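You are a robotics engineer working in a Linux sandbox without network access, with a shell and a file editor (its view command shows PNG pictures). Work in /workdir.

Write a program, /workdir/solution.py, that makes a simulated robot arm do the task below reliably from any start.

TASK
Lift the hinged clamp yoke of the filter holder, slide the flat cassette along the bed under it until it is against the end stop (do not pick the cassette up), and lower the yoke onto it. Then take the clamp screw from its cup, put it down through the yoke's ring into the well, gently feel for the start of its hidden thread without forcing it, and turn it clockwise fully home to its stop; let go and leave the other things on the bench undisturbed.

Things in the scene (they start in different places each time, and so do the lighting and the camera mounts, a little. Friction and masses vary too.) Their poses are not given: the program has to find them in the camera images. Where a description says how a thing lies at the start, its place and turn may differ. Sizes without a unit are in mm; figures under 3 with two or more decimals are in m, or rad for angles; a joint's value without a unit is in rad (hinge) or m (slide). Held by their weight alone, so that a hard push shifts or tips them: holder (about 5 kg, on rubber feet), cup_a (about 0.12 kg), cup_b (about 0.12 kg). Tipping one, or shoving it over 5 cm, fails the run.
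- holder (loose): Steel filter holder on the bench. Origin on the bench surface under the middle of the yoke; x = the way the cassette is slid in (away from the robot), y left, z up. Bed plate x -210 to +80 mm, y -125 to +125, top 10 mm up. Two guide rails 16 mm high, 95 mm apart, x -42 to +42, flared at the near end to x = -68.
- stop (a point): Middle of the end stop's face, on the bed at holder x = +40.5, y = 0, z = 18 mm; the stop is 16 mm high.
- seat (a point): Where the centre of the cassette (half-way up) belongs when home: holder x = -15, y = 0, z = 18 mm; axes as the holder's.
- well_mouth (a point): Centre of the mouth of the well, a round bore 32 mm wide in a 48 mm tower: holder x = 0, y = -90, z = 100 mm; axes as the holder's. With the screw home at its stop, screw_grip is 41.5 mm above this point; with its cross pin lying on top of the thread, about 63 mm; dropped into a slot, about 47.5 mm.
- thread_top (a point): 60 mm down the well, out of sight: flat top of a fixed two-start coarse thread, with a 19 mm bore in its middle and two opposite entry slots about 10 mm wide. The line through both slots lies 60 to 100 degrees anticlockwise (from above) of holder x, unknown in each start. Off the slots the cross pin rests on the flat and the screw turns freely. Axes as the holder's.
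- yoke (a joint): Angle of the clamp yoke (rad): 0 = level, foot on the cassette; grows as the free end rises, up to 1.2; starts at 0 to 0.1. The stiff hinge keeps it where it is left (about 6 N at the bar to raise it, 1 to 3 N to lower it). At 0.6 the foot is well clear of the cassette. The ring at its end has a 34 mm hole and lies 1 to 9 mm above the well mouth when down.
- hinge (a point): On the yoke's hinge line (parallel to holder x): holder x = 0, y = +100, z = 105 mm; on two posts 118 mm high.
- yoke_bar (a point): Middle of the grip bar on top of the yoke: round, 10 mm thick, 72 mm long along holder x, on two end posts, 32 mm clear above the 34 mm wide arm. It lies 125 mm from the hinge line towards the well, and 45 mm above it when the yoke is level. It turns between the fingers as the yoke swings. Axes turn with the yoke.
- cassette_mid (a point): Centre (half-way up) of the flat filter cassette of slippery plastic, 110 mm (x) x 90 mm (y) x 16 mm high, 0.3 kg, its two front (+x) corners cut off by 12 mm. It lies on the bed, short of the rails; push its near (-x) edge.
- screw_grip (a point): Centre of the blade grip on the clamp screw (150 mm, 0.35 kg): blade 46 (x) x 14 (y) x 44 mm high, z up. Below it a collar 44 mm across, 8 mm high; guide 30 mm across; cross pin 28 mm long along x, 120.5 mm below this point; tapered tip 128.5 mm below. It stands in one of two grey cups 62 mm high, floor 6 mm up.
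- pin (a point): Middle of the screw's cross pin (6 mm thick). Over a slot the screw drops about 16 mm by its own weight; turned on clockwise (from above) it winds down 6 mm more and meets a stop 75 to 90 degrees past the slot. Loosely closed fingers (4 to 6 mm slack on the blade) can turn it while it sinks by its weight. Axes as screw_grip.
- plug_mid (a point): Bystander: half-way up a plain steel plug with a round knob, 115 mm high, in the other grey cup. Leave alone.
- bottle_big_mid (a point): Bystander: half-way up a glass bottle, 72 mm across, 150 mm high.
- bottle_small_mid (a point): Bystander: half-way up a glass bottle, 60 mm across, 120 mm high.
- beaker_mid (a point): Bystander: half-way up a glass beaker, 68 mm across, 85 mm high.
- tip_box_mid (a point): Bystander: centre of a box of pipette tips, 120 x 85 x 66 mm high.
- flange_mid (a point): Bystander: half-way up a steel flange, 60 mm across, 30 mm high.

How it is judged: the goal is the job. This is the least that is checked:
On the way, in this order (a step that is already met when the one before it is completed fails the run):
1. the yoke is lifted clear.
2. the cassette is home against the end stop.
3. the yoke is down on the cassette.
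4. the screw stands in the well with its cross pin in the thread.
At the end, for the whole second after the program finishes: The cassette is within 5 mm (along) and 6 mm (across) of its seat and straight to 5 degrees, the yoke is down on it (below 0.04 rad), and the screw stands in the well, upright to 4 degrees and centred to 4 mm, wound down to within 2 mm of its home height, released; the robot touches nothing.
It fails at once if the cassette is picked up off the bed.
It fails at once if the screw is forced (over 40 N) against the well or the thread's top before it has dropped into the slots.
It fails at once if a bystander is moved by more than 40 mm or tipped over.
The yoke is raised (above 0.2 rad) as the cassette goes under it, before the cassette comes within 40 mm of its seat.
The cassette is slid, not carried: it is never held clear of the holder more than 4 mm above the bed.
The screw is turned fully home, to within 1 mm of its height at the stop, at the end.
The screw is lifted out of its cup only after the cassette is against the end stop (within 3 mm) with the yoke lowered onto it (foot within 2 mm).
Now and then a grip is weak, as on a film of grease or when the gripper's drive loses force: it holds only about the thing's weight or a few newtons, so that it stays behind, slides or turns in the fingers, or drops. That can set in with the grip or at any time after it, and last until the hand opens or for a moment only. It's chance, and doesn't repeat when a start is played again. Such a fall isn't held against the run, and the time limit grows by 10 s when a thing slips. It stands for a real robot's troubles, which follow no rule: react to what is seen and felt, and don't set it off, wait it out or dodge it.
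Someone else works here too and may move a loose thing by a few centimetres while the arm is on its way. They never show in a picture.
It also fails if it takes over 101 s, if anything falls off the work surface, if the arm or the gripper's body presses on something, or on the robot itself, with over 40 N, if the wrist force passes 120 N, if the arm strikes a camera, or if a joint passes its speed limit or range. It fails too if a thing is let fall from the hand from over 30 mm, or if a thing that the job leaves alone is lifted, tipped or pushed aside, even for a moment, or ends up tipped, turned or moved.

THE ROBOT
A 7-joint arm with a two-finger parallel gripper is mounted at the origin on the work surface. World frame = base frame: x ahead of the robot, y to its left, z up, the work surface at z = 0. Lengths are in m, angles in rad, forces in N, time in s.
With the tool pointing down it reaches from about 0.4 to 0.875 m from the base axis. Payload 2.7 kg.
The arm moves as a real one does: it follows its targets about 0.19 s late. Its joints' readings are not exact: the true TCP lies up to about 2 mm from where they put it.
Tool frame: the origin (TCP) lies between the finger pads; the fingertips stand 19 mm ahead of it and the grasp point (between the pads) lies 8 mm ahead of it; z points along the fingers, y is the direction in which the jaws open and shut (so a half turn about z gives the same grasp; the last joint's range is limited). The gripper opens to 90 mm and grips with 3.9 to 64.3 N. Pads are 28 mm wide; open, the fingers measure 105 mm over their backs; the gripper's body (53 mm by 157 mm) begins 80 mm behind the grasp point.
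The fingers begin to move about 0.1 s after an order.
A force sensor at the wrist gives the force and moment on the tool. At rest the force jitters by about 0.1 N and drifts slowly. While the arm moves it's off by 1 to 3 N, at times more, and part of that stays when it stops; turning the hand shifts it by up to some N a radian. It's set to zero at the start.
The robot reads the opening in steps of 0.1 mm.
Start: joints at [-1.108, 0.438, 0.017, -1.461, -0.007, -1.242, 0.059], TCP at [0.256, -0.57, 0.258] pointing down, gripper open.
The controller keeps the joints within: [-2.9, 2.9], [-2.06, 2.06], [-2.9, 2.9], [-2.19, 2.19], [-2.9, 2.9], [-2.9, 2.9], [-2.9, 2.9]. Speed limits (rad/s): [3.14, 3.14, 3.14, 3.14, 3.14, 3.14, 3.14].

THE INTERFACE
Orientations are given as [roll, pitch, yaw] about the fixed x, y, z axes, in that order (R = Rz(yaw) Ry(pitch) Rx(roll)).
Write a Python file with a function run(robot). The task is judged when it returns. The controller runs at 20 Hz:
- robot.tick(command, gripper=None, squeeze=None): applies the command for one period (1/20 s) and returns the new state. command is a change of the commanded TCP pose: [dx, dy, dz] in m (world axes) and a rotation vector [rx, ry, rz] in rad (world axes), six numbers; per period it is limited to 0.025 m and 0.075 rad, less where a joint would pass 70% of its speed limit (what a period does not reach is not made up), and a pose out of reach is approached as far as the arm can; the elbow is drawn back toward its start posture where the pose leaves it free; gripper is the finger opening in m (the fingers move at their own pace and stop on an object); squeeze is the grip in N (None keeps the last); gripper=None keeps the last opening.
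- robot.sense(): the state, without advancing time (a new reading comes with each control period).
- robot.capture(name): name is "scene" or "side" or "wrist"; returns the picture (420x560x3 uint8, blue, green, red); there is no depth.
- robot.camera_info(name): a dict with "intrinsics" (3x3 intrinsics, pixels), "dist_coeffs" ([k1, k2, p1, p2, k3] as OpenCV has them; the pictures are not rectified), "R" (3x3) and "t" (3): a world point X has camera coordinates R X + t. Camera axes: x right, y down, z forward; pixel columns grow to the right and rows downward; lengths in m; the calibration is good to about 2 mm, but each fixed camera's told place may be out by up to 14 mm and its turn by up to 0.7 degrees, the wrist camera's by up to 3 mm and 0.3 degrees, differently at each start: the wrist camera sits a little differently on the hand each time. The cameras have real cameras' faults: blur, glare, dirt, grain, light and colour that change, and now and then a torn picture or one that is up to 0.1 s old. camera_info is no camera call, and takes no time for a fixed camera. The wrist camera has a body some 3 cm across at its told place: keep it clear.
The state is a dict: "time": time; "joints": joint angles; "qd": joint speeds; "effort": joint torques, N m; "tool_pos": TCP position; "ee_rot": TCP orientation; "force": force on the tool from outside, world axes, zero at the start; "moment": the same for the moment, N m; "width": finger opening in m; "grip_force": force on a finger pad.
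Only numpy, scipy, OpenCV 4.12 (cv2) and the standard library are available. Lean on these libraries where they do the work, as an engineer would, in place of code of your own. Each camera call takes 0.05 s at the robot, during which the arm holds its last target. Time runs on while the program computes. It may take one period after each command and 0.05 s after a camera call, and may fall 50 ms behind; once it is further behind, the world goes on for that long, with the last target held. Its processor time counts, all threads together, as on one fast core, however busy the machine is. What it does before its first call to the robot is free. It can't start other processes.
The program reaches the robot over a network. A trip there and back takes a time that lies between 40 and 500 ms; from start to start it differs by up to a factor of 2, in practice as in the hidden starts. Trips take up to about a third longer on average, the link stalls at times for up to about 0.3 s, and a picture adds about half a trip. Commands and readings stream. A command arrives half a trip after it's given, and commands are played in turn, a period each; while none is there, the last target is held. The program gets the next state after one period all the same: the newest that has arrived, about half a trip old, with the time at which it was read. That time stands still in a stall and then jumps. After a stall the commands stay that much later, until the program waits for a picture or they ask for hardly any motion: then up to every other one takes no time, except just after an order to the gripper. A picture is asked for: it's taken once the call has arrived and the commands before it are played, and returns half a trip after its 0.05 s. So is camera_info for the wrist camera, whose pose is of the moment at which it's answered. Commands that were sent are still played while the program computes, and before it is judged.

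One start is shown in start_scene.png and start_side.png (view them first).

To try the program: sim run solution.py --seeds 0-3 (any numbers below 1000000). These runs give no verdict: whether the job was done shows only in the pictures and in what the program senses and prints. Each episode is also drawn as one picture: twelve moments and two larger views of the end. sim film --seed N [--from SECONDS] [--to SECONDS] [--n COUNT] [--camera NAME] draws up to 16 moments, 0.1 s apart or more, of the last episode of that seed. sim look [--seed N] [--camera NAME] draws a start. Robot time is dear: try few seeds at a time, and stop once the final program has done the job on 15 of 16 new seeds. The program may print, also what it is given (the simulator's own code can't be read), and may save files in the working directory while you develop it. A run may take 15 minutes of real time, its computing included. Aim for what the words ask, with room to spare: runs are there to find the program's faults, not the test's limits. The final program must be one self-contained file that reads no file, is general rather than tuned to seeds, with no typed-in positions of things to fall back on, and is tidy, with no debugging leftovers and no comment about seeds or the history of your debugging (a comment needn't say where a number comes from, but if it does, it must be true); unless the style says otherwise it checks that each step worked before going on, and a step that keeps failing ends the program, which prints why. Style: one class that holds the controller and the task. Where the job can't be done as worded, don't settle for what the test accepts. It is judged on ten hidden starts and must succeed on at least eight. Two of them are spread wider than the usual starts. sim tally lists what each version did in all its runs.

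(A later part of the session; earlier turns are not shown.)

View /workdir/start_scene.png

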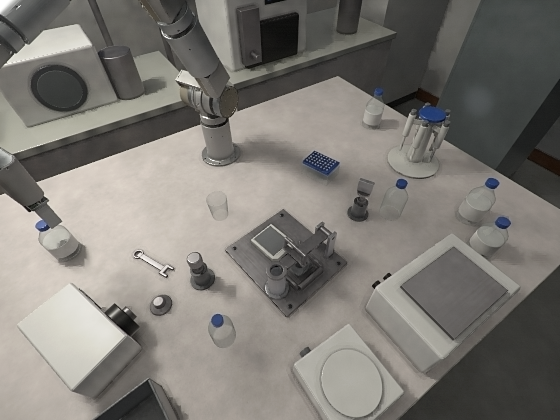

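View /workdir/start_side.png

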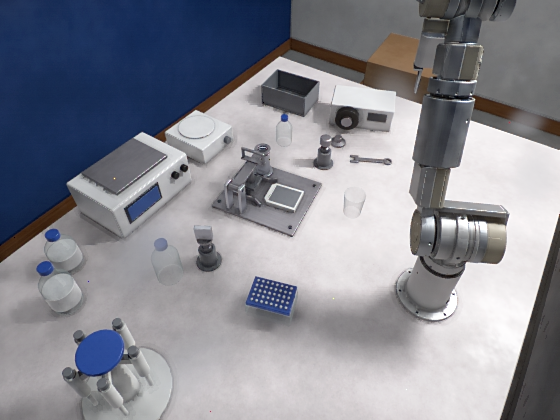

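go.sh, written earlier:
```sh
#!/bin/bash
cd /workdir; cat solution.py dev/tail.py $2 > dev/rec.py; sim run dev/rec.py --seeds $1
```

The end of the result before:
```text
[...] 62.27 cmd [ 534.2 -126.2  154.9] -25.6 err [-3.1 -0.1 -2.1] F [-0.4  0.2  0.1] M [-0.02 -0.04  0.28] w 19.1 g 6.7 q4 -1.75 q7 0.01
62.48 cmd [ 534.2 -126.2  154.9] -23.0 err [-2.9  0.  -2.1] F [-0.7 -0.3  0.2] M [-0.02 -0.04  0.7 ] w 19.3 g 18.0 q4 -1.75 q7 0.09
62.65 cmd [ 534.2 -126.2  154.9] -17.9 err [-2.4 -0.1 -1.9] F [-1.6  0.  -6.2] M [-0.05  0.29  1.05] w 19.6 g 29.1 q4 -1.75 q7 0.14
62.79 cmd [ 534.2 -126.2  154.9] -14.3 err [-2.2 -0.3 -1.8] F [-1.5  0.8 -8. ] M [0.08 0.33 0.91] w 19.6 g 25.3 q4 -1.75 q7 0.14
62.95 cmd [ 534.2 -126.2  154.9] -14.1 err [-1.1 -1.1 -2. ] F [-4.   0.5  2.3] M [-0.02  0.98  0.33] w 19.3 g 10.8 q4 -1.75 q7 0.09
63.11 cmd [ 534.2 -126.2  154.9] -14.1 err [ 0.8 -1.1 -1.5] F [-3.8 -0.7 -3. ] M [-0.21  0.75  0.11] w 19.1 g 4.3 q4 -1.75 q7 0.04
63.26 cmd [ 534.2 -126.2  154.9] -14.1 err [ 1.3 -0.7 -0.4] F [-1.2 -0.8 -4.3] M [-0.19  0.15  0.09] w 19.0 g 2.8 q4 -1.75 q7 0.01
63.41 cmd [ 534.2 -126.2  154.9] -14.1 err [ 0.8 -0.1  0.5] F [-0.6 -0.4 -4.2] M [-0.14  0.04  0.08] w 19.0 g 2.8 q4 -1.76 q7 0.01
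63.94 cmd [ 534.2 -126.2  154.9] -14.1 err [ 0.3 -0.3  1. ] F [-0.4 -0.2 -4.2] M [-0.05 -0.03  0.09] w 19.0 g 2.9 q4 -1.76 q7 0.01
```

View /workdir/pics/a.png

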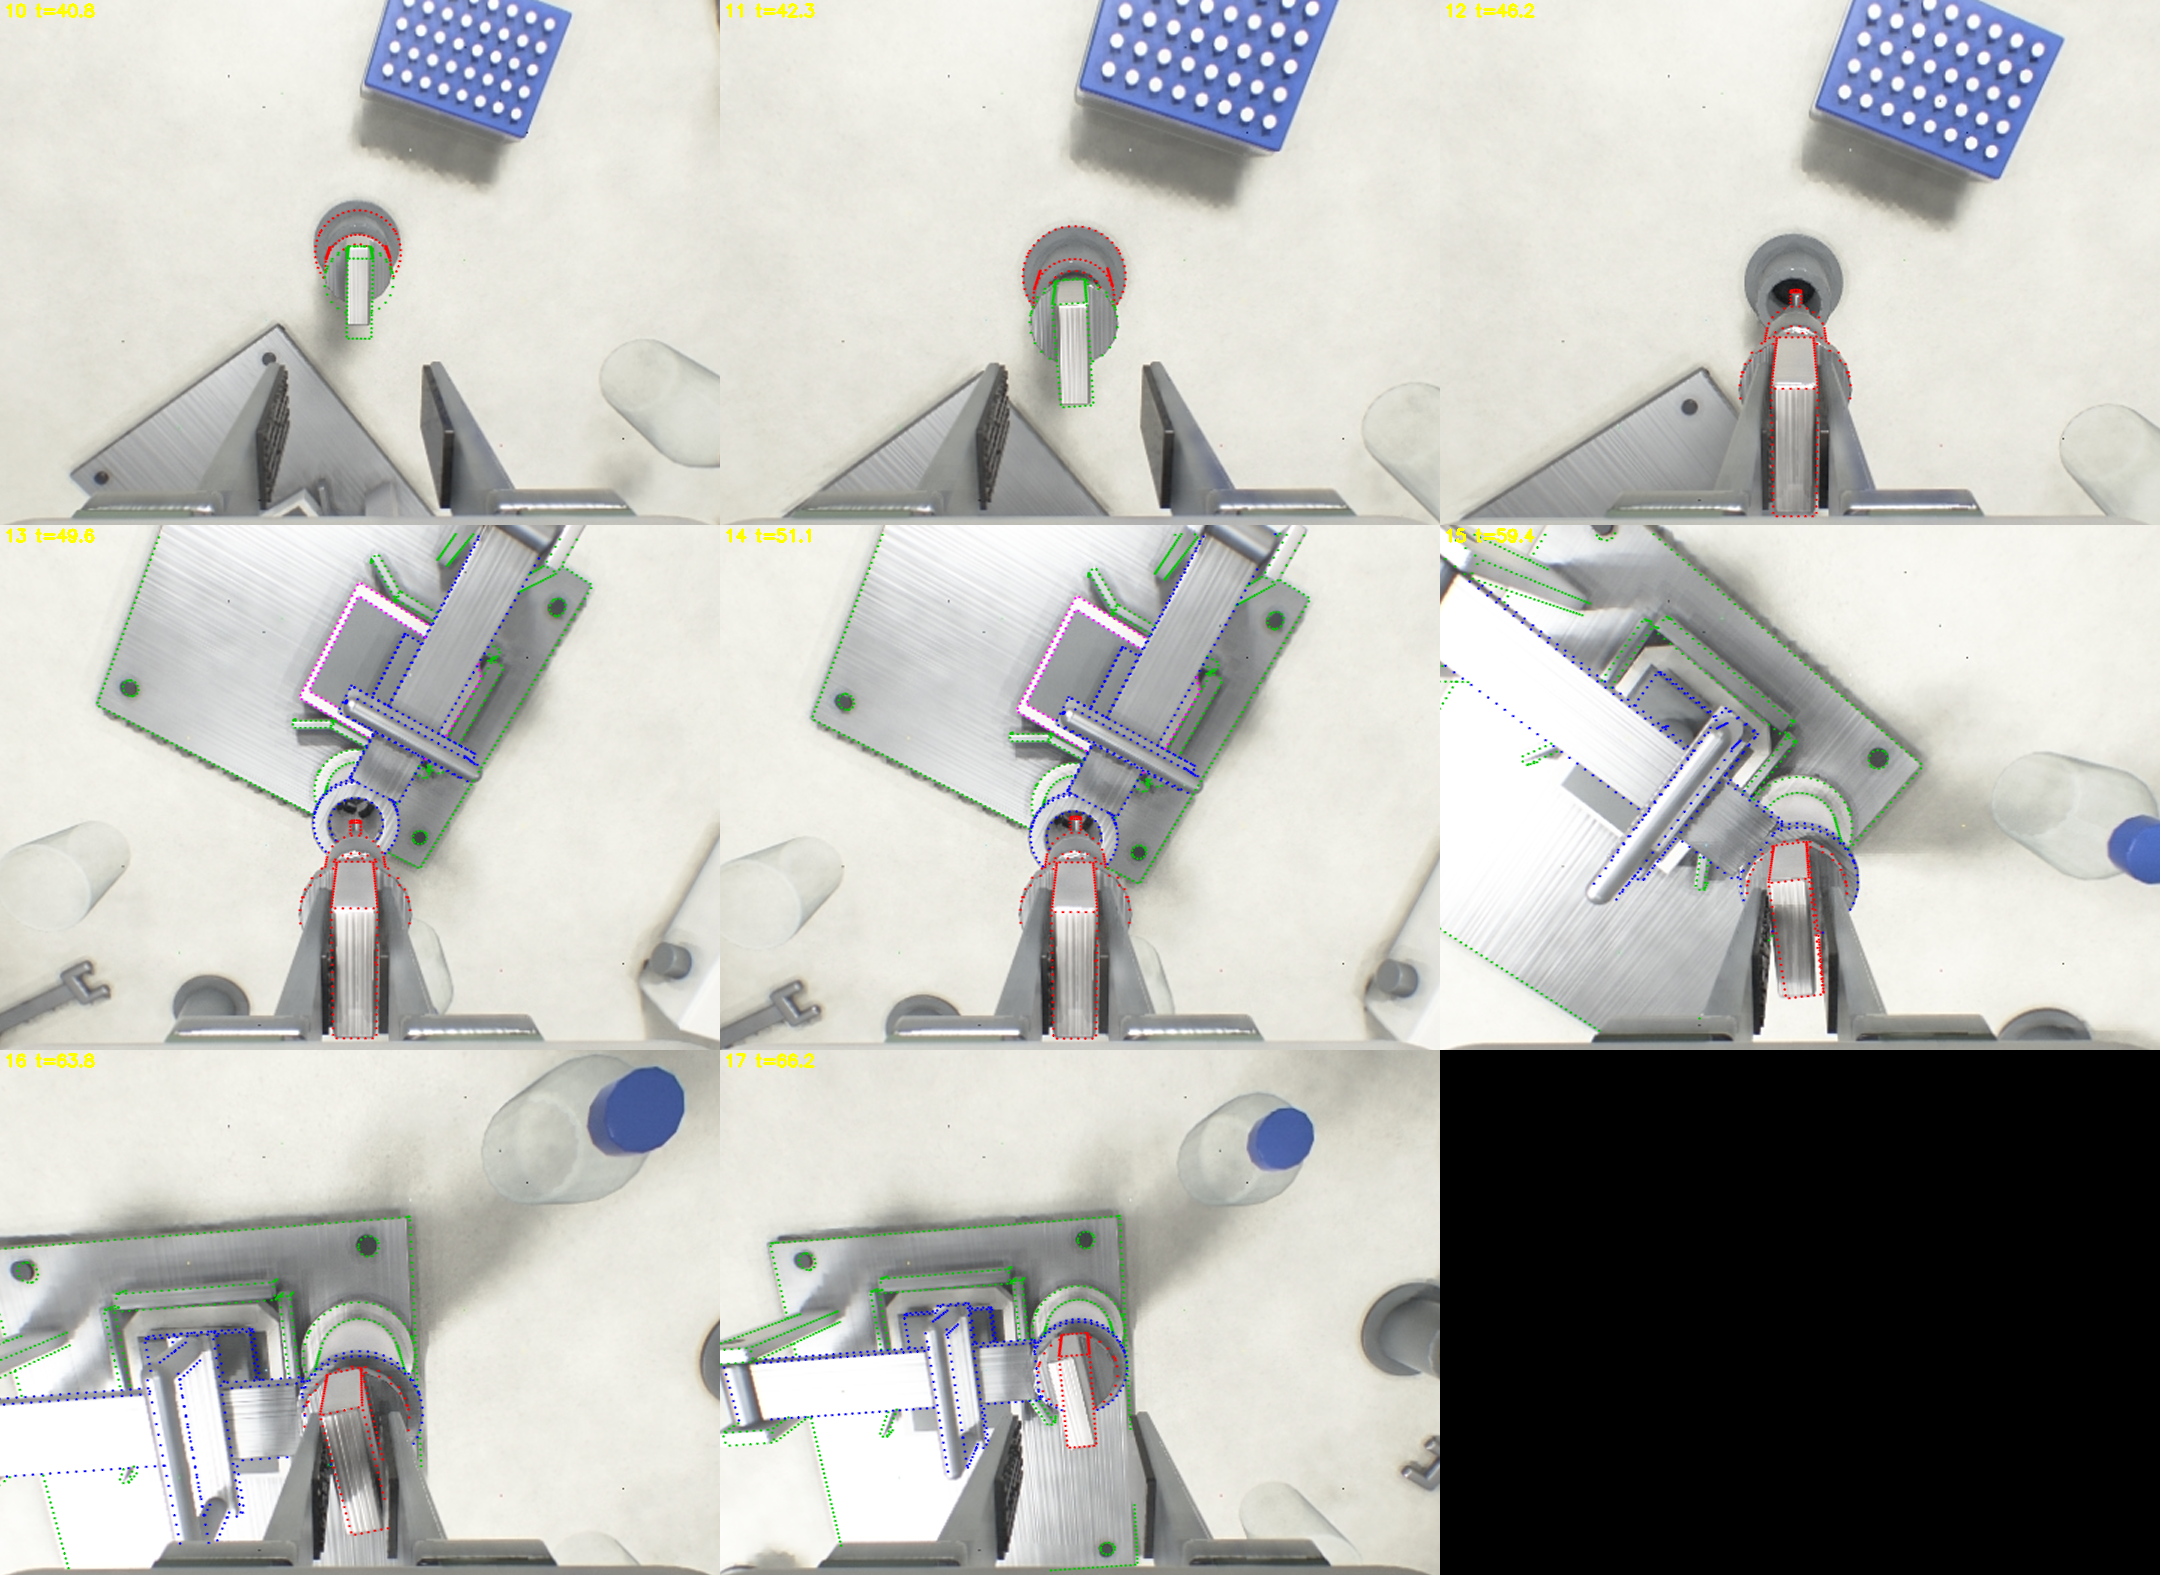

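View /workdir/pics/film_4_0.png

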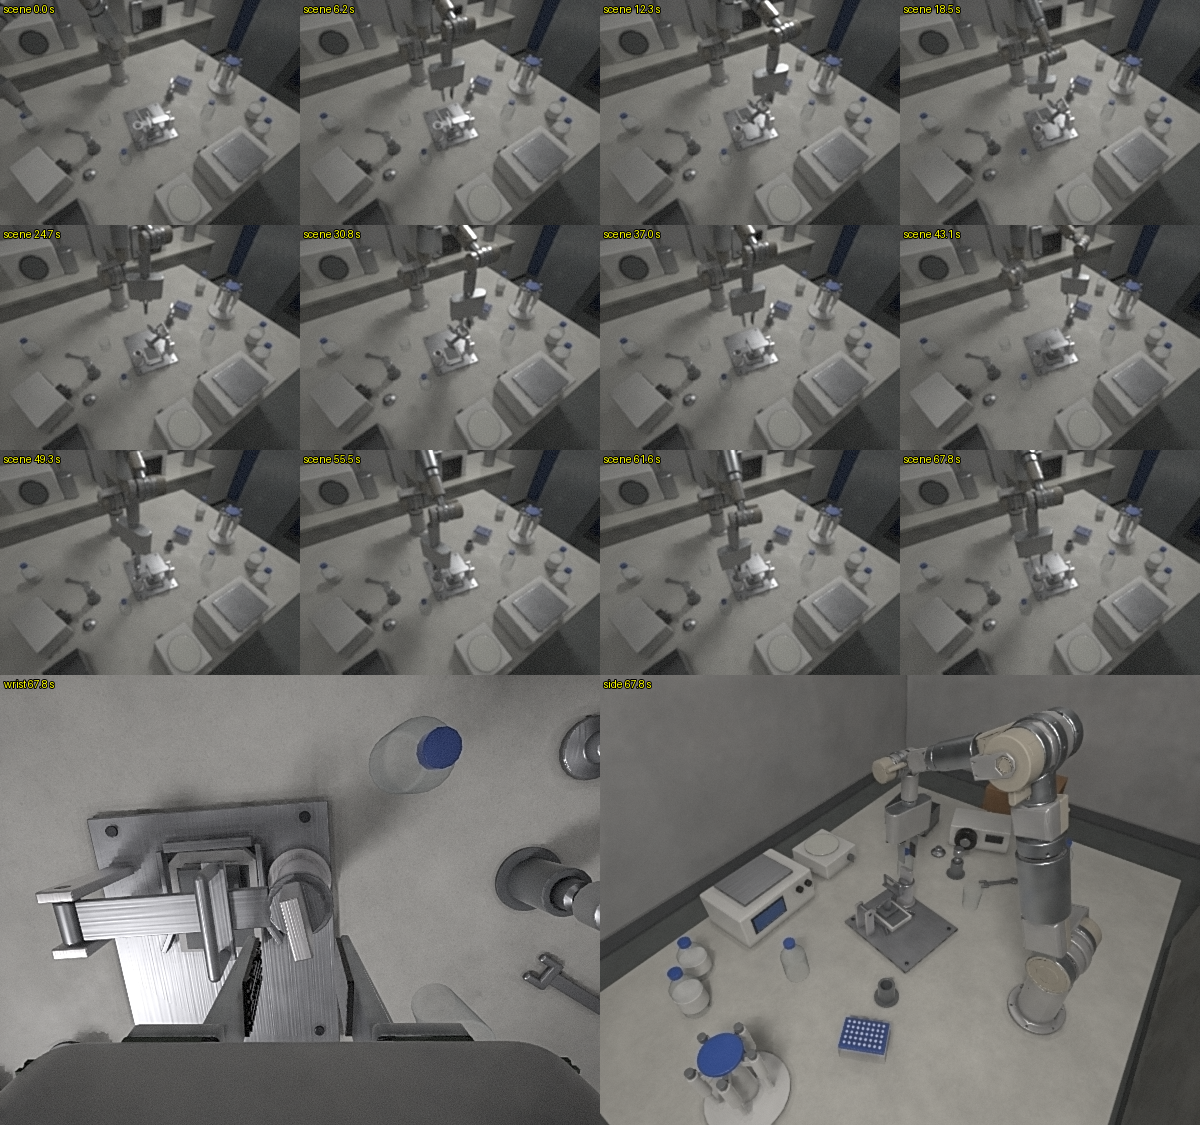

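```bash
cd /workdir && export OPENBLAS_NUM_THREADS=1; python3 - <<'E'
import sys; sys.path.insert(0,'dev')
from rv import *
R=load(1);V=R['views']
c=(232,322,175,350)
a=[draw(mk(V[i]),[],5,c,str(i)) for i in (12,14,16,17)]
b=[draw(mk(V[i]),[p for p in fitted(V[i]) if p[0] is SCREW],5,c,str(i)) for i in (12,14,16,17)]
sheet(a+b,4)
trace(R,30.5,35.5,3)
E
```

View /workdir/pics/a.png

```text
30.65 cmd [561.1  20.3 235.9] -10.0 err [ 0.4 -0.3 22.5] F [-0.8  0.  -0. ] M [0.   0.02 0.02] w 36.0 g 0.0 q4 -1.61 q7 0.23
30.81 cmd [561.1  20.3 235.9] -10.0 err [ 0.2 -0.3 13.7] F [-0.8  0.1  0.3] M [0.01 0.02 0.  ] w 36.0 g 0.0 q4 -1.63 q7 0.23
30.93 cmd [561.1  20.3 235.9] -10.0 err [-0.1 -0.4  6. ] F [-0.9 -0.1 -0.1] M [0.01 0.02 0.01] w 36.0 g 0.0 q4 -1.64 q7 0.23
31.10 cmd [561.1  20.3 235.9] -10.0 err [ 0.  -0.4  2. ] F [-0.7 -0.1  0.1] M [0.   0.02 0.01] w 36.0 g 0.0 q4 -1.64 q7 0.23
31.24 cmd [561.1  20.3 235.9] -10.0 err [ 0.2 -0.4  1.2] F [-0.4  0.1 -0.1] M [0.   0.02 0.  ] w 27.7 g 0.0 q4 -1.64 q7 0.23
31.39 cmd [561.1  20.3 235.9] -10.0 err [ 0.2 -0.2  0.7] F [-0.   3.4 -1.6] M [ 0.6  -0.08 -0.03] w 10.2 g 1.2 q4 -1.64 q7 0.23
31.54 cmd [561.1  20.3 235.9] -10.0 err [ 0.3 -0.3  0.6] F [-5.   0.5  6.5] M [ 0.13  0.93 -0.  ] w 9.6 g 18.0 q4 -1.64 q7 0.24
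31.68 cmd [560.4  16.4 235.1] -10.0 err [0.9 3.  1.2] F [-6.6 -0.2 10.3] M [-0.01  1.24  0.01] w 9.6 g 18.0 q4 -1.65 q7 0.24
31.82 cmd [558.7   6.9 232.2] -10.0 err [ 2.6 12.1  3.8] F [-8.7 -0.7 13.5] M [-0.09  1.68  0.01] w 9.6 g 18.0 q4 -1.65 q7 0.24
32.00 cmd [556.7  -4.3 227.9] -10.0 err [ 4.3 21.7  7.5] F [-7.1 -0.7 13. ] M [-0.12  1.34  0.01] w 9.6 g 18.0 q4 -1.65 q7 0.24
32.15 cmd [554.9 -15.  222.4] -10.0 err [ 5.3 28.  11.4] F [-3.7  0.2  8.7] M [0.11 0.58 0.01] w 9.6 g 18.0 q4 -1.65 q7 0.23
32.29 cmd [553.1 -24.9 215.3] -10.0 err [ 5.7 30.6 15.2] F [-1.8  2.   2.4] M [ 0.53  0.26 -0.01] w 9.6 g 18.0 q4 -1.66 q7 0.22
32.44 cmd [551.5 -34.  207.2] -10.0 err [ 5.6 30.1 18.9] F [-0.1  4.  -2.4] M [ 0.95 -0.15 -0.04] w 9.6 g 18.0 q4 -1.67 q7 0.20
32.58 cmd [550.1 -42.  198. ] -10.0 err [ 5.6 29.9 23.6] F [ 2.3  6.3 -6.6] M [ 1.36 -0.54 -0.07] w 9.6 g 18.0 q4 -1.68 q7 0.18
32.75 cmd [548.9 -48.7 187.8] -10.0 err [ 5.2 27.6 27.7] F [ 3.1  8.2 -7. ] M [ 1.71 -0.64 -0.08] w 9.6 g 18.0 q4 -1.70 q7 0.16
32.88 cmd [548.  -54.3 177.4] -10.0 err [ 4.8 25.2 31.6] F [ 1.6  6.2 -4.5] M [ 1.45 -0.36 -0.08] w 9.6 g 18.0 q4 -1.71 q7 0.14
33.05 cmd [547.4 -57.6 170. ] -10.0 err [ 3.7 18.9 29.5] F [-0.4  4.2 -0.1] M [ 0.93  0.02 -0.08] w 9.6 g 18.0 q4 -1.72 q7 0.12
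33.19 cmd [547.  -59.7 165.5] -10.0 err [ 2.8 13.1 24.3] F [-0.8  2.3  2.1] M [ 0.59  0.19 -0.06] w 9.6 g 18.0 q4 -1.73 q7 0.11
33.34 cmd [546.8 -60.9 162.7] -10.0 err [ 1.8  7.2 16.4] F [-0.3  1.8  1.6] M [ 0.56  0.02 -0.02] w 9.6 g 18.0 q4 -1.74 q7 0.10
33.49 cmd [546.7 -61.6 161. ] -10.0 err [ 1.2  3.9 10.5] F [-0.4  2.6  1. ] M [ 0.59 -0.08  0.01] w 9.6 g 18.0 q4 -1.75 q7 0.09
33.63 cmd [546.6 -62.1 159.9] -10.0 err [0.9 2.  7.1] F [1.2 4.7 0.1] M [ 1.05 -0.34  0.03] w 9.6 g 18.0 q4 -1.76 q7 0.09
33.81 cmd [546.6 -62.1 158.9] -10.0 err [0.6 0.5 4.7] F [ 2.5  7.8 -1.2] M [ 1.69 -0.57  0.05] w 9.6 g 18.0 q4 -1.76 q7 0.09
33.94 cmd [546.6 -61.9 157.7] -10.0 err [ 0.4 -0.5  4.3] F [ 3.   9.9 -2.2] M [ 2.16 -0.75  0.08] w 9.6 g 18.0 q4 -1.76 q7 0.09
34.09 cmd [546.7 -61.5 156.4] -10.0 err [ 0.3 -1.3  4.4] F [ 2.6  7.9 -1.1] M [ 1.74 -0.64  0.08] w 9.6 g 18.0 q4 -1.77 q7 0.08
34.24 cmd [546.7 -61.2 155.3] -10.0 err [ 0.2 -1.9  4.5] F [ 2.2  6.5 -0.5] M [ 1.46 -0.59  0.09] w 9.6 g 18.0 q4 -1.77 q7 0.09
34.39 cmd [546.7 -61.2 154.2] -10.0 err [ 0.1 -2.3  4.6] F [1.9 4.6 0.2] M [ 1.1  -0.53  0.1 ] w 9.6 g 18.0 q4 -1.77 q7 0.08
34.39 cmd [546.7 -61.3 153.2] -10.0 err [ 0.1 -2.2  5.6] F [1.9 4.6 0.2] M [ 1.1  -0.53  0.1 ] w 9.6 g 18.0 q4 -1.77 q7 0.08
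34.69 cmd [546.7 -61.5 152.2] -10.0 err [ 0.1 -2.5  5.1] F [-1.8  2.1 11.5] M [0.53 0.24 0.06] w 9.6 g 18.0 q4 -1.77 q7 0.09
34.84 cmd [546.7 -61.5 152.2] -10.0 err [ 0.1 -2.4  5. ] F [-3.4  2.9 16.8] M [0.66 0.57 0.08] w 9.6 g 18.0 q4 -1.77 q7 0.09
35.00 cmd [546.7 -61.5 152.2] -10.0 err [ 0.2 -2.5  4.9] F [-5.4  4.  23.9] M [0.84 0.99 0.06] w 9.6 g 18.0 q4 -1.77 q7 0.09
35.13 cmd [546.7 -61.5 152.2] -10.0 err [-0.1 -3.   2.5] F [-0.1 -0.5 -0.6] M [-0.01  0.02  0.01] w 14.4 g 0.0 q4 -1.77 q7 0.09
35.29 cmd [546.7 -61.5 152.2] -10.0 err [-1.4 -2.5  0.4] F [-1.1 -0.1  0.1] M [0.01 0.03 0.01] w 32.0 g 0.0 q4 -1.78 q7 0.09
35.45 cmd [546.7 -61.5 152.2] -10.0 err [-0.6 -1.2  0.2] F [-0.8 -0.2 -0.1] M [-0.    0.02  0.  ] w 35.9 g 0.0 q4 -1.78 q7 0.09
```

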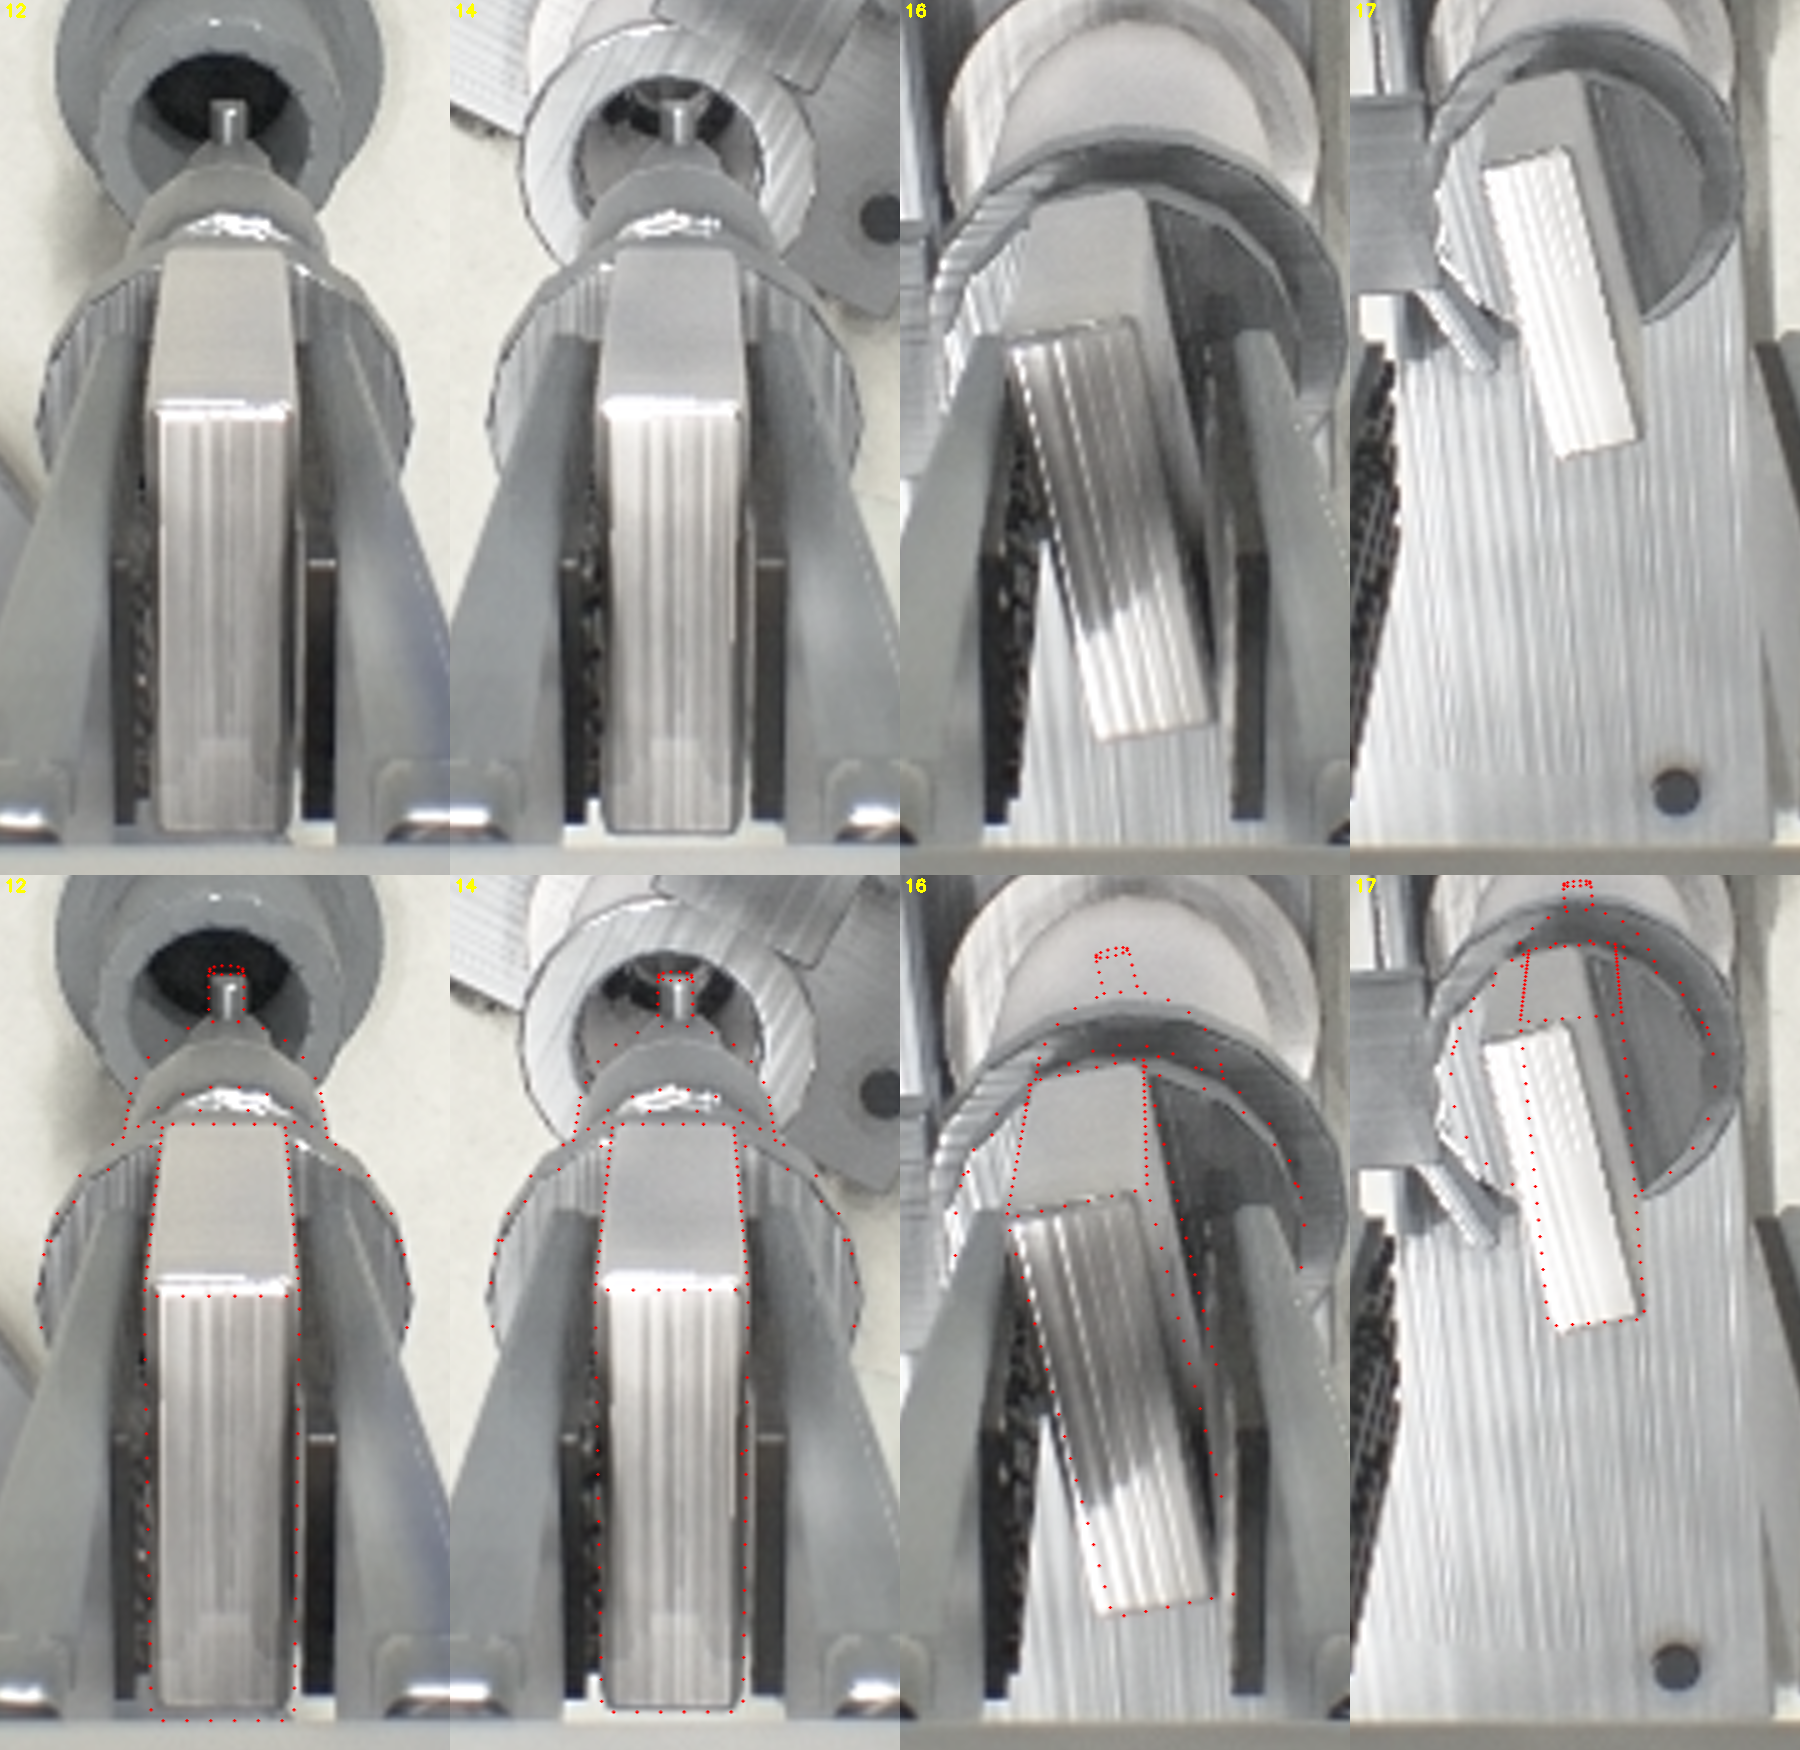

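```bash
cd /workdir && export OPENBLAS_NUM_THREADS=1; cat > dev/ed.py <<'E'
s=open('/workdir/solution.py').read()
def rep(a,b):
    global s
    assert s.count(a)==1,(s.count(a),a)
    s=s.replace(a,b)
def between(a,b,new):
    global s
    i=s.index(a); j=s.index(b,i); s=s[:i]+new+s[j:]
def save(): open('/workdir/solution.py','w').write(s)
E
python3 - <<'E'
import sys; sys.path.insert(0,'dev')
from ed import *
between("SCREW = union(","\n\n@lru_cache",'''SCREW = union(box(-22.6, 22.6, -6.6, 6.6, -22, 21.7, step=2.5), cylinder(0, 0, 21.7, -30, -22),
              cylinder(0, 0, 8, -58, -30, caps=()), cylinder(0, 0, 15, -75, -58),
              cylinder(0, 0, 8, -122, -75, caps=()), cylinder(0, -120.5, 3, -14, 14, axis="x", step=2))
FULL_CUP = union(CUP, cylinder(0, 0, 21, 95, 115, weight=0), cylinder(0, 0, 14, 6, 150, weight=0))
''')
rep("grid(*[span(0.003, 0.0015)] * 2, [0], span(0.09, 0.09), [0], [0]), slack=1)","grid(*[span(0.0105, 0.0015)] * 2, [0], span(0.09, 0.09), [0], [0]), slack=1)")
rep("scan(view, lambda x: [(CUP, pose(*x))], centres","scan(view, lambda x: [(FULL_CUP, pose(*x))], centres")
rep("refine(view, lambda x: [(CUP, pose(*x))], place","refine(view, lambda x: [(FULL_CUP, pose(*x))], place")
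rep("refine(view, plug_scene, (*place[:2], 0, 0, 0)","refine(view, plug_scene, (*place[:2], 0, 0, 0)")
rep('''resistance > 7):
                break
''','''resistance > 5.5):
                self.tick(np.r_[self.measured()[:3] + (0, 0, 0.001), self.q[3:]])
                break
''')
rep("top = 0.6 if goal > 0 else np.clip(3.0 * (angle - 0.03), 0.05, 0.6)","top = 0.55 if goal > 0 else np.clip(3.0 * (angle - 0.04), 0.055, 0.55)")
rep("angle < 0.06 and","angle < 0.05 and")
between("        well = holder_frame(self.holder) @ pose(*WELL)\n","    def turn_screw",'''        x, support = refine(view, holder_scene, self.holder, (0.003, 0.003, 0.001, 0.01, 0.003, 0.001, 0.001, 0.01))
        if min(support[:2]) > 0.2:
            self.holder = x
        thread = holder_frame(self.holder) @ pose(*WELL) @ pose(z=-0.07)
        view.hand += [(model, view.from_world @ T) for model, T in holder_scene(self.holder)[:2]]

        def scene(x):
            return [(SCREW, thread @ pose(roll=x[0], pitch=x[1]) @ pose(z=0.07 + x[2], yaw=x[3]))]

        hand = self.q[5] - self.holder[3]
        x = best(view, scene, grid([0], [0], [0.045, 0.06], hand + 0.1 + span(0.3, 0.1)),
                 grid(*[span(0.027, 0.009)] * 2, span(0.008, 0.001), span(0.033, 0.033)), slack=1)
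        x, support = refine(view, scene, x, (0.01, 0.01, 0.005, 0.1), (2.5, 2, 1.5))
        self.say(f"in well {np.round(x, 4)} {np.degrees(x[3]):.0f} {support[0]:.2f}")
        return x[2], x[3]

''')
rep("self.set_fingers(BLADE + 0.005, 25.0)","self.set_fingers(BLADE + 0.005, 14.0)")
rep("self.move(np.r_[self.q[:3], 0, 0, self.q[5]], speed=0.03, ramp=0.2)","self.move(np.r_[self.on_holder(WELL)[:2], self.q[2], 0, 0, self.q[5]], speed=0.03, ramp=0.2)")
rep("[5] > 0.25:","[5] > 0.2:")
rep("self.turn_screw(np.radians(-55), 0.4)","self.turn_screw(np.radians(-55), 0.35)")
rep("turn_rate=0.6, ramp=0.2)","turn_rate=1.0, ramp=0.1)")
save()
E
dev/go.sh 1-4
```

```text
seed 1: ran (67.92 s, 1.96 s of it while the program computed)
  peaks (forces smoothed over 0.04 s; joint_speed as a share of its limit): {'wrist_N': 20.14, 'joint_speed': 0.45}
  printed:
       0.0 s  camera [-0.6  2.4  0.7 -0.1 -0.9 -0.7] 0.64
       0.0 s  camera [-0.6  2.4  0.7 -0.  -0.9 -0.7] 0.65
       3.6 s  bed [0.555 0.128 0.164] 0.59
       3.6 s  cup [ 0.388 -0.225  0.     0.52   0.005  0.   ] 0.64 0.59 0.44 merit 0.79
       3.6 s  cup [ 0.561  0.037  0.     2.353  0.001 -0.001] 0.42 0.33 0.29 merit 0.45
       3.6 s  cup [0.508 0.334 0.    1.202 0.002 0.001] 0.63 0.23 0.52 merit 0.16
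       3.6 s  cup [ 0.526 -0.551  0.    -0.09   0.     0.   ] 0.24 0.00 0.00 merit 0.00
       6.1 s  holder [ 0.5536  0.1264 -0.0001  0.1655  0.0539 -0.1251 -0.0012 -0.0991] [0.58 0.57 0.76]
       7.8 s  holder [ 0.5539  0.1269  0.0012  0.1654  0.0361 -0.1249 -0.0009 -0.0981] [0.54 0.61 0.76]
       9.3 s  bar 0.0096 [ 1.12  1.02  1.51  0.07 -0.19 -0.04]
      11.2 s  swung to 1.000 give 0.0051 force [  1.1 -12.5   9.4] width 0.0096
      13.8 s  holder [ 0.5543  0.1257  0.0015  0.163   0.9205 -0.1248 -0.0012 -0.0942] [0.57 0.57 0.79]
      17.4 s  holder [ 0.5535  0.1263  0.002   0.1601  0.9208 -0.1243 -0.0016 -0.0915] [0.63 0.43 0.87]
      22.9 s  pushed to 0.0047 force [-5.8 -0.2  3.7]
      25.4 s  holder [ 0.553   0.1264  0.0027  0.1631  0.9197 -0.0154 -0.0004 -0.0481] [0.64 0.49 0.74]
      29.5 s  holder [ 0.5542  0.1267  0.003   0.161   0.9157 -0.016  -0.0006 -0.0458] [0.57 0.54 0.8 ]
      31.1 s  bar 0.0096 [-3.74 -0.07  5.93 -0.15  0.86  0.02]
      34.7 s  swung to -0.022 give -0.0005 force [ 3.6 -2.1  7.5] width 0.0096
      37.1 s  holder [ 0.5543  0.126   0.0023  0.1638  0.0071 -0.0158 -0.0005 -0.05  ] [0.57 0.63 0.78]
      40.0 s  cup [ 0.3895 -0.2238  0.0001  0.5134  0.0087  0.0024] 0.71 0.66 0.31 merit 1.07
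      41.7 s  cup [ 0.3901 -0.2224  0.0003  0.5025  0.0152  0.0016] 0.69 0.66 0.34 merit 1.01
      43.6 s  blade 0.0138 [-1.21  1.73  4.74  0.38  0.33 -0.01] 49.8
      45.5 s  held [ 0.0007  0.0001  0.0018  0.0021  0.0134 -0.0003] 0.54
      45.5 s  weight [ 0.184  0.07  -3.481  0.016 -0.018 -0.006]
      48.9 s  held [ 0.0003 -0.0001  0.0026 -0.0002  0.0017  0.0001] 0.51
      48.9 s  holder [ 0.5532  0.1267  0.002   0.1615  0.0084 -0.0159 -0.0005 -0.0483] [0.56 0.62 0.84]
      50.1 s  held [ 0.0003 -0.      0.0027  0.0005  0.0036  0.0002] 0.51
      50.1 s  holder [ 0.5528  0.1269  0.0015  0.1583  0.0075 -0.0159 -0.0006 -0.045 ] [0.55 0.62 0.84]
      53.8 s  down to 0.0640 give [0. 0.] force [1.2 0.7 0.3]
      58.5 s  in well [-0.0013 -0.0082  0.0475  0.8288] 47 0.56
      62.7 s  stop at -34
      64.1 s  in well [ 0.0114  0.0209  0.0421 -0.22  ] -13 0.50
      66.4 s  in well [-0.0025 -0.0099  0.0384 -0.1675] -10 0.58
    record 3 cpu 4.3
seed 2: ran (69.79 s, 2.19 s of it while the program computed)
  peaks (forces smoothed over 0.04 s; joint_speed as a share of its limit): {'wrist_N': 22.42, 'joint_speed': 0.56}
  printed:
       0.0 s  camera [ 1.8  3.1  1.7  0.  -0.   0.3] 0.63
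       0.0 s  camera [ 1.8  3.1  1.7 -0.  -0.   0.3] 0.63
       3.8 s  bed [ 0.663 -0.038 -0.154] 0.58
       3.8 s  cup [ 0.565  0.275  0.     2.992 -0.005  0.001] 0.62 0.54 0.16 merit 1.00
       3.8 s  cup [ 0.652 -0.132 -0.    -0.046  0.002  0.003] 0.26 0.25 0.16 merit 0.35
       3.8 s  cup [ 0.449 -0.361  0.     2.409  0.002  0.   ] 0.65 0.24 0.52 merit 0.20
       3.8 s  cup [ 0.67   0.4    0.     0.206  0.001 -0.   ] 0.31 0.09 0.07 merit 0.19
       6.5 s  holder [ 0.6627 -0.0362  0.0006 -0.1553  0.0115 -0.1412 -0.0067  0.0375] [0.55 0.52 0.82]
       8.5 s  holder [ 0.663  -0.0349  0.001  -0.1531  0.0394 -0.1411 -0.0078  0.0358] [0.6  0.45 0.74]
      10.1 s  bar 0.0096 [ 1.2   1.93 -0.13  0.41 -0.28  0.07]
      12.0 s  swung to 1.000 give 0.0015 force [ -0.9 -12.5   7.9] width 0.0096
      14.7 s  holder [ 0.6628 -0.0361  0.0015 -0.1522  0.8843 -0.1408 -0.0078  0.0338] [0.67 0.58 0.84]
      18.6 s  holder [ 0.6619 -0.0342  0.0017 -0.1482  0.8866 -0.1401 -0.0071  0.0313] [0.6  0.38 0.89]
      24.4 s  pushed to 0.0060 force [-5.7  1.3  3.6]
      27.2 s  holder [ 0.662  -0.034   0.0019 -0.1488  0.8846 -0.0155 -0.0007 -0.0448] [0.61 0.39 0.84]
      31.5 s  holder [ 0.663  -0.0353  0.0025 -0.1493  0.8891 -0.0161 -0.0009 -0.0422] [0.62 0.54 0.8 ]
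      33.2 s  bar 0.0096 [-4.53 -0.03  7.04  0.01  0.86  0.03]
      36.6 s  swung to -0.017 give -0.0017 force [ 1.6 -1.3  6.9] width 0.0096
      39.3 s  holder [ 0.6631 -0.036   0.0021 -0.1526 -0.0211 -0.0159 -0.0003 -0.041 ] [0.62 0.57 0.83]
      41.9 s  cup [ 0.5635  0.2773  0.0002  2.9648 -0.0001 -0.0115] 0.64 0.66 0.31 merit 0.99
      43.5 s  cup [ 0.5642  0.277   0.0004  2.9549 -0.0005 -0.0058] 0.64 0.52 0.40 merit 0.75
      45.7 s  blade 0.0138 [ 0.68  0.73  0.73  0.24 -0.14 -0.  ] 49.9
      47.5 s  held [-0.0019 -0.      0.0035 -0.0003  0.0303 -0.    ] 0.52
      47.5 s  weight [-0.291 -0.163 -4.135  0.007 -0.003 -0.001]
      51.0 s  held [-0.0021  0.      0.0034 -0.0005  0.0088 -0.0004] 0.53
      51.0 s  holder [ 0.6633 -0.0343  0.0017 -0.1524 -0.0155 -0.0161 -0.0004 -0.0416] [0.61 0.54 0.85]
      52.4 s  held [-0.0021  0.      0.0036 -0.0002  0.0142 -0.0003] 0.51
      52.4 s  holder [ 0.6633 -0.0341  0.0015 -0.1523 -0.0214 -0.0162 -0.0004 -0.041 ] [0.61 0.56 0.86]
      56.1 s  down to 0.0640 give [0. 0.] force [-0.3 -0.2  0. ]
      61.1 s  in well [0.0019 0.0004 0.0467 0.8424] 48 0.53
      64.7 s  stop at -20
      66.0 s  in well [0.0094 0.0181 0.0439 0.027 ] 2 0.55
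      68.3 s  in well [ 0.0011 -0.0065  0.0354  0.0105] 1 0.60
    record 2 cpu 4.4
seed 3: ran (73.06 s, 2.4 s of it while the program computed)
  peaks (forces smoothed over 0.04 s; joint_speed as a share of its limit): {'wrist_N': 16.9, 'joint_speed': 0.43}
  printed:
       0.0 s  camera [ 1.6  1.3 -0.3 -0.4 -1.  -0.3] 0.67
       0.0 s  camera [ 1.6  1.3 -0.3 -0.4 -0.9 -0.3] 0.66
       3.7 s  bed [ 0.58  -0.035  0.025] 0.57
       3.7 s  cup [ 0.524  0.275  0.     2.429 -0.006  0.002] 0.66 0.60 0.42 merit 0.83
       3.7 s  cup [ 0.336  0.294 -0.     0.413  0.002  0.001] 0.46 0.25 0.21 merit 0.50
       3.7 s  cup [ 0.579 -0.135  0.     2.448 -0.     0.   ] 0.37 0.23 0.21 merit 0.38
       3.7 s  cup [ 0.494 -0.333  0.     0.016 -0.    -0.002] 0.63 0.24 0.54 merit 0.18
       6.1 s  holder [ 0.5794 -0.0359  0.001   0.0292  0.011  -0.1339 -0.0054 -0.0773] [0.61 0.63 0.83]
       7.9 s  holder [ 0.5794 -0.0363  0.0015  0.0317  0.005  -0.1336 -0.0054 -0.0808] [0.65 0.6  0.79]
       9.4 s  bar 0.0096 [ 0.33  1.42  0.15  0.3  -0.16 -0.04]
      11.3 s  swung to 1.000 give 0.0043 force [  0.2 -12.3   9.5] width 0.0096
      14.0 s  holder [ 0.5796 -0.0364  0.0025  0.0293  0.9053 -0.1334 -0.0058 -0.0781] [0.65 0.53 0.84]
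      17.9 s  holder [ 0.5792 -0.0366  0.0013  0.029   0.928  -0.1337 -0.006  -0.0762] [0.62 0.53 0.88]
      23.4 s  pushed to 0.0043 force [-5.2  0.4  3.8]
      25.9 s  holder [ 0.5796 -0.0365  0.001   0.0291  0.9123 -0.0162  0.0004  0.0399] [0.65 0.44 0.77]
      29.8 s  holder [ 0.5796 -0.0366  0.002   0.0284  0.9095 -0.0163  0.0007  0.04  ] [0.63 0.49 0.8 ]
      31.3 s  bar 0.0096 [ 1.07  0.89  1.08  0.21 -0.23 -0.  ]
      34.7 s  swung to -0.009 give -0.0007 force [-1.6  3.8  6.4] width 0.0096
      37.3 s  holder [ 0.5798 -0.0364  0.0018  0.0301  0.0042 -0.0158  0.0009  0.0378] [0.62 0.64 0.85]
      40.6 s  cup [ 0.5237  0.2738  0.      2.3984  0.0072 -0.0071] 0.61 0.64 0.31 merit 0.94
      42.1 s  cup [ 0.5235  0.2742  0.0003  2.4543  0.0088 -0.0079] 0.62 0.65 0.37 merit 0.90
      44.1 s  blade 0.0138 [ 0.24  0.93  2.66  0.16 -0.01 -0.  ] 49.9
      45.8 s  held [ 0.0012  0.0001  0.0062  0.0002 -0.0001 -0.0001] 0.56
      45.8 s  weight [ 0.065  0.474 -3.712  0.009 -0.009 -0.004]
      49.0 s  held [ 0.002  -0.0001 -0.0005  0.0004 -0.0003  0.0009] 0.59
      49.0 s  holder [ 0.5793 -0.0362  0.0009  0.0248 -0.0287 -0.0166  0.001   0.0436] [0.56 0.64 0.85]
      50.6 s  held [ 0.0003  0.      0.0077  0.0003  0.0198 -0.0002] 0.61
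      50.6 s  holder [ 0.5795 -0.0361  0.0004  0.0247 -0.0316 -0.0168  0.001   0.0445] [0.57 0.64 0.86]
      52.5 s  down to 0.1115 give [0. 0.] force [-1.4  1.1  7.3]
      53.9 s  held [ 0.0005 -0.      0.0074  0.0007  0.0157 -0.0003] 0.61
      53.9 s  holder [ 0.5796 -0.0363  0.0003  0.025  -0.0252 -0.0168  0.0012  0.045 ] [0.57 0.63 0.86]
      55.1 s  held [ 0.0001 -0.      0.0077  0.0007 -0.0052 -0.0003] 0.58
      55.1 s  holder [ 0.5792 -0.0362 -0.0002  0.0245 -0.0236 -0.0168  0.0012  0.0449] [0.57 0.64 0.86]
      58.8 s  down to 0.0640 give [0. 0.] force [-0.2 -0.1 -0.4]
      63.6 s  in well [0.0069 0.0091 0.0487 0.8338] 48 0.54
      67.8 s  stop at -34
      69.3 s  in well [ 0.0168  0.0122  0.0428 -0.2258] -13 0.58
      71.6 s  in well [ 0.0271  0.0028  0.0385 -0.1935] -11 0.65
    record 5 cpu 4.9
seed 4: ran (69.03 s, 2.09 s of it while the program computed)
  peaks (forces smoothed over 0.04 s; joint_speed as a share of its limit): {'wrist_N': 27.79, 'joint_speed': 0.44}
  printed:
       0.0 s  camera [ 1.5  0.1  3.   0.2 -0.6 -0.7] 0.66
       0.0 s  camera [ 1.5  0.1  3.   0.1 -0.6 -0.8] 0.66
       3.6 s  bed [ 0.62   0.056 -0.16 ] 0.49
       3.6 s  cup [ 0.601 -0.304  0.     0.45  -0.001 -0.002] 0.67 0.53 0.25 merit 0.94
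       3.6 s  cup [ 0.64   0.172 -0.     2.967  0.001 -0.   ] 0.32 0.25 0.18 merit 0.39
       3.6 s  cup [0.492 0.37  0.    2.469 0.001 0.001] 0.66 0.24 0.57 merit 0.15
       3.6 s  cup [ 0.515 -0.552  0.    -0.09   0.     0.   ] 0.28 0.00 0.00 merit 0.00
       6.1 s  holder [ 0.6221  0.0563  0.0002 -0.1545  0.0221 -0.1252 -0.0026  0.0177] [0.4  0.48 0.76]
       7.9 s  holder [ 0.6218  0.0568 -0.0005 -0.1527  0.0387 -0.1255 -0.0027  0.0116] [0.36 0.46 0.55]
       9.5 s  bar 0.0096 [ 4.66  4.56 -0.83  0.92 -0.82 -0.01]
      11.4 s  swung to 1.000 give 0.0020 force [ -3.1 -11.4   7.7] width 0.0096
      14.1 s  holder [ 0.6235  0.0581  0.0009 -0.1531  0.9234 -0.1257 -0.0057  0.015 ] [0.59 0.61 0.74]
      17.8 s  holder [ 0.6234  0.0595  0.0013 -0.1464  0.9258 -0.1253 -0.005   0.0093] [0.6  0.34 0.88]
      23.4 s  pushed to 0.0061 force [-5.7  0.9  3.4]
      26.0 s  holder [ 0.6234  0.0584  0.0011 -0.1455  0.93   -0.0143 -0.0018 -0.0078] [0.62 0.42 0.74]
      30.6 s  holder [ 0.6234  0.0586  0.0017 -0.1491  0.9196 -0.0148 -0.0023 -0.0033] [0.61 0.57 0.76]
      32.1 s  bar 0.0096 [-1.98 -0.08  4.56  0.04  0.43 -0.03]
      35.7 s  swung to -0.019 give -0.0009 force [-1.4 -3.1  7.5] width 0.0096
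      38.6 s  holder [ 0.6233  0.0588  0.0017 -0.15    0.006  -0.0143 -0.0023 -0.0047] [0.59 0.64 0.78]
      41.1 s  cup [ 0.6014 -0.3022  0.0001  0.4667 -0.0072 -0.0042] 0.67 0.53 0.32 merit 0.88
      42.7 s  cup [ 0.6017 -0.3022  0.0001  0.476  -0.0074 -0.0092] 0.67 0.61 0.37 merit 0.91
      44.7 s  blade 0.0138 [-0.27  0.03  1.49 -0.02  0.08  0.01] 49.8
      46.4 s  held [-0.0023  0.0002  0.0062 -0.001   0.0173  0.0011] 0.56
      46.4 s  weight [-0.759  0.162 -3.371  0.004  0.019 -0.01 ]
      49.7 s  held [ 0.001   0.0001 -0.0047 -0.0008  0.     -0.0002] 0.57
      49.7 s  holder [ 0.6243  0.0592  0.0005 -0.1544  0.0069 -0.0146 -0.0024 -0.0005] [0.6  0.59 0.84]
      51.2 s  held [ 0.0009  0.0001 -0.0045 -0.001   0.001   0.0001] 0.56
      51.2 s  holder [ 0.6228  0.0593 -0.0006 -0.1527  0.0103 -0.0149 -0.0023 -0.0009] [0.62 0.6  0.85]
      54.9 s  down to 0.0640 give [0. 0.] force [-0.9  1.6  1.5]
      59.7 s  in well [-0.009   0.0194  0.0518  0.8562] 49 0.56
      64.0 s  stop at -35
      65.3 s  in well [ 0.0267  0.029   0.0507 -0.2444] -14 0.60
      67.5 s  in well [ 0.0113 -0.0079  0.0366 -0.1995] -11 0.55
    record 4 cpu 4.4
seed 1 drawn, picture: /workdir/pics/film_8_1.png
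seed 2 drawn, picture: /workdir/pics/film_8_2.png
seed 3 drawn, picture: /workdir/pics/film_8_3.png
seed 4 drawn, picture: /workdir/pics/film_8_4.png
4 run
```

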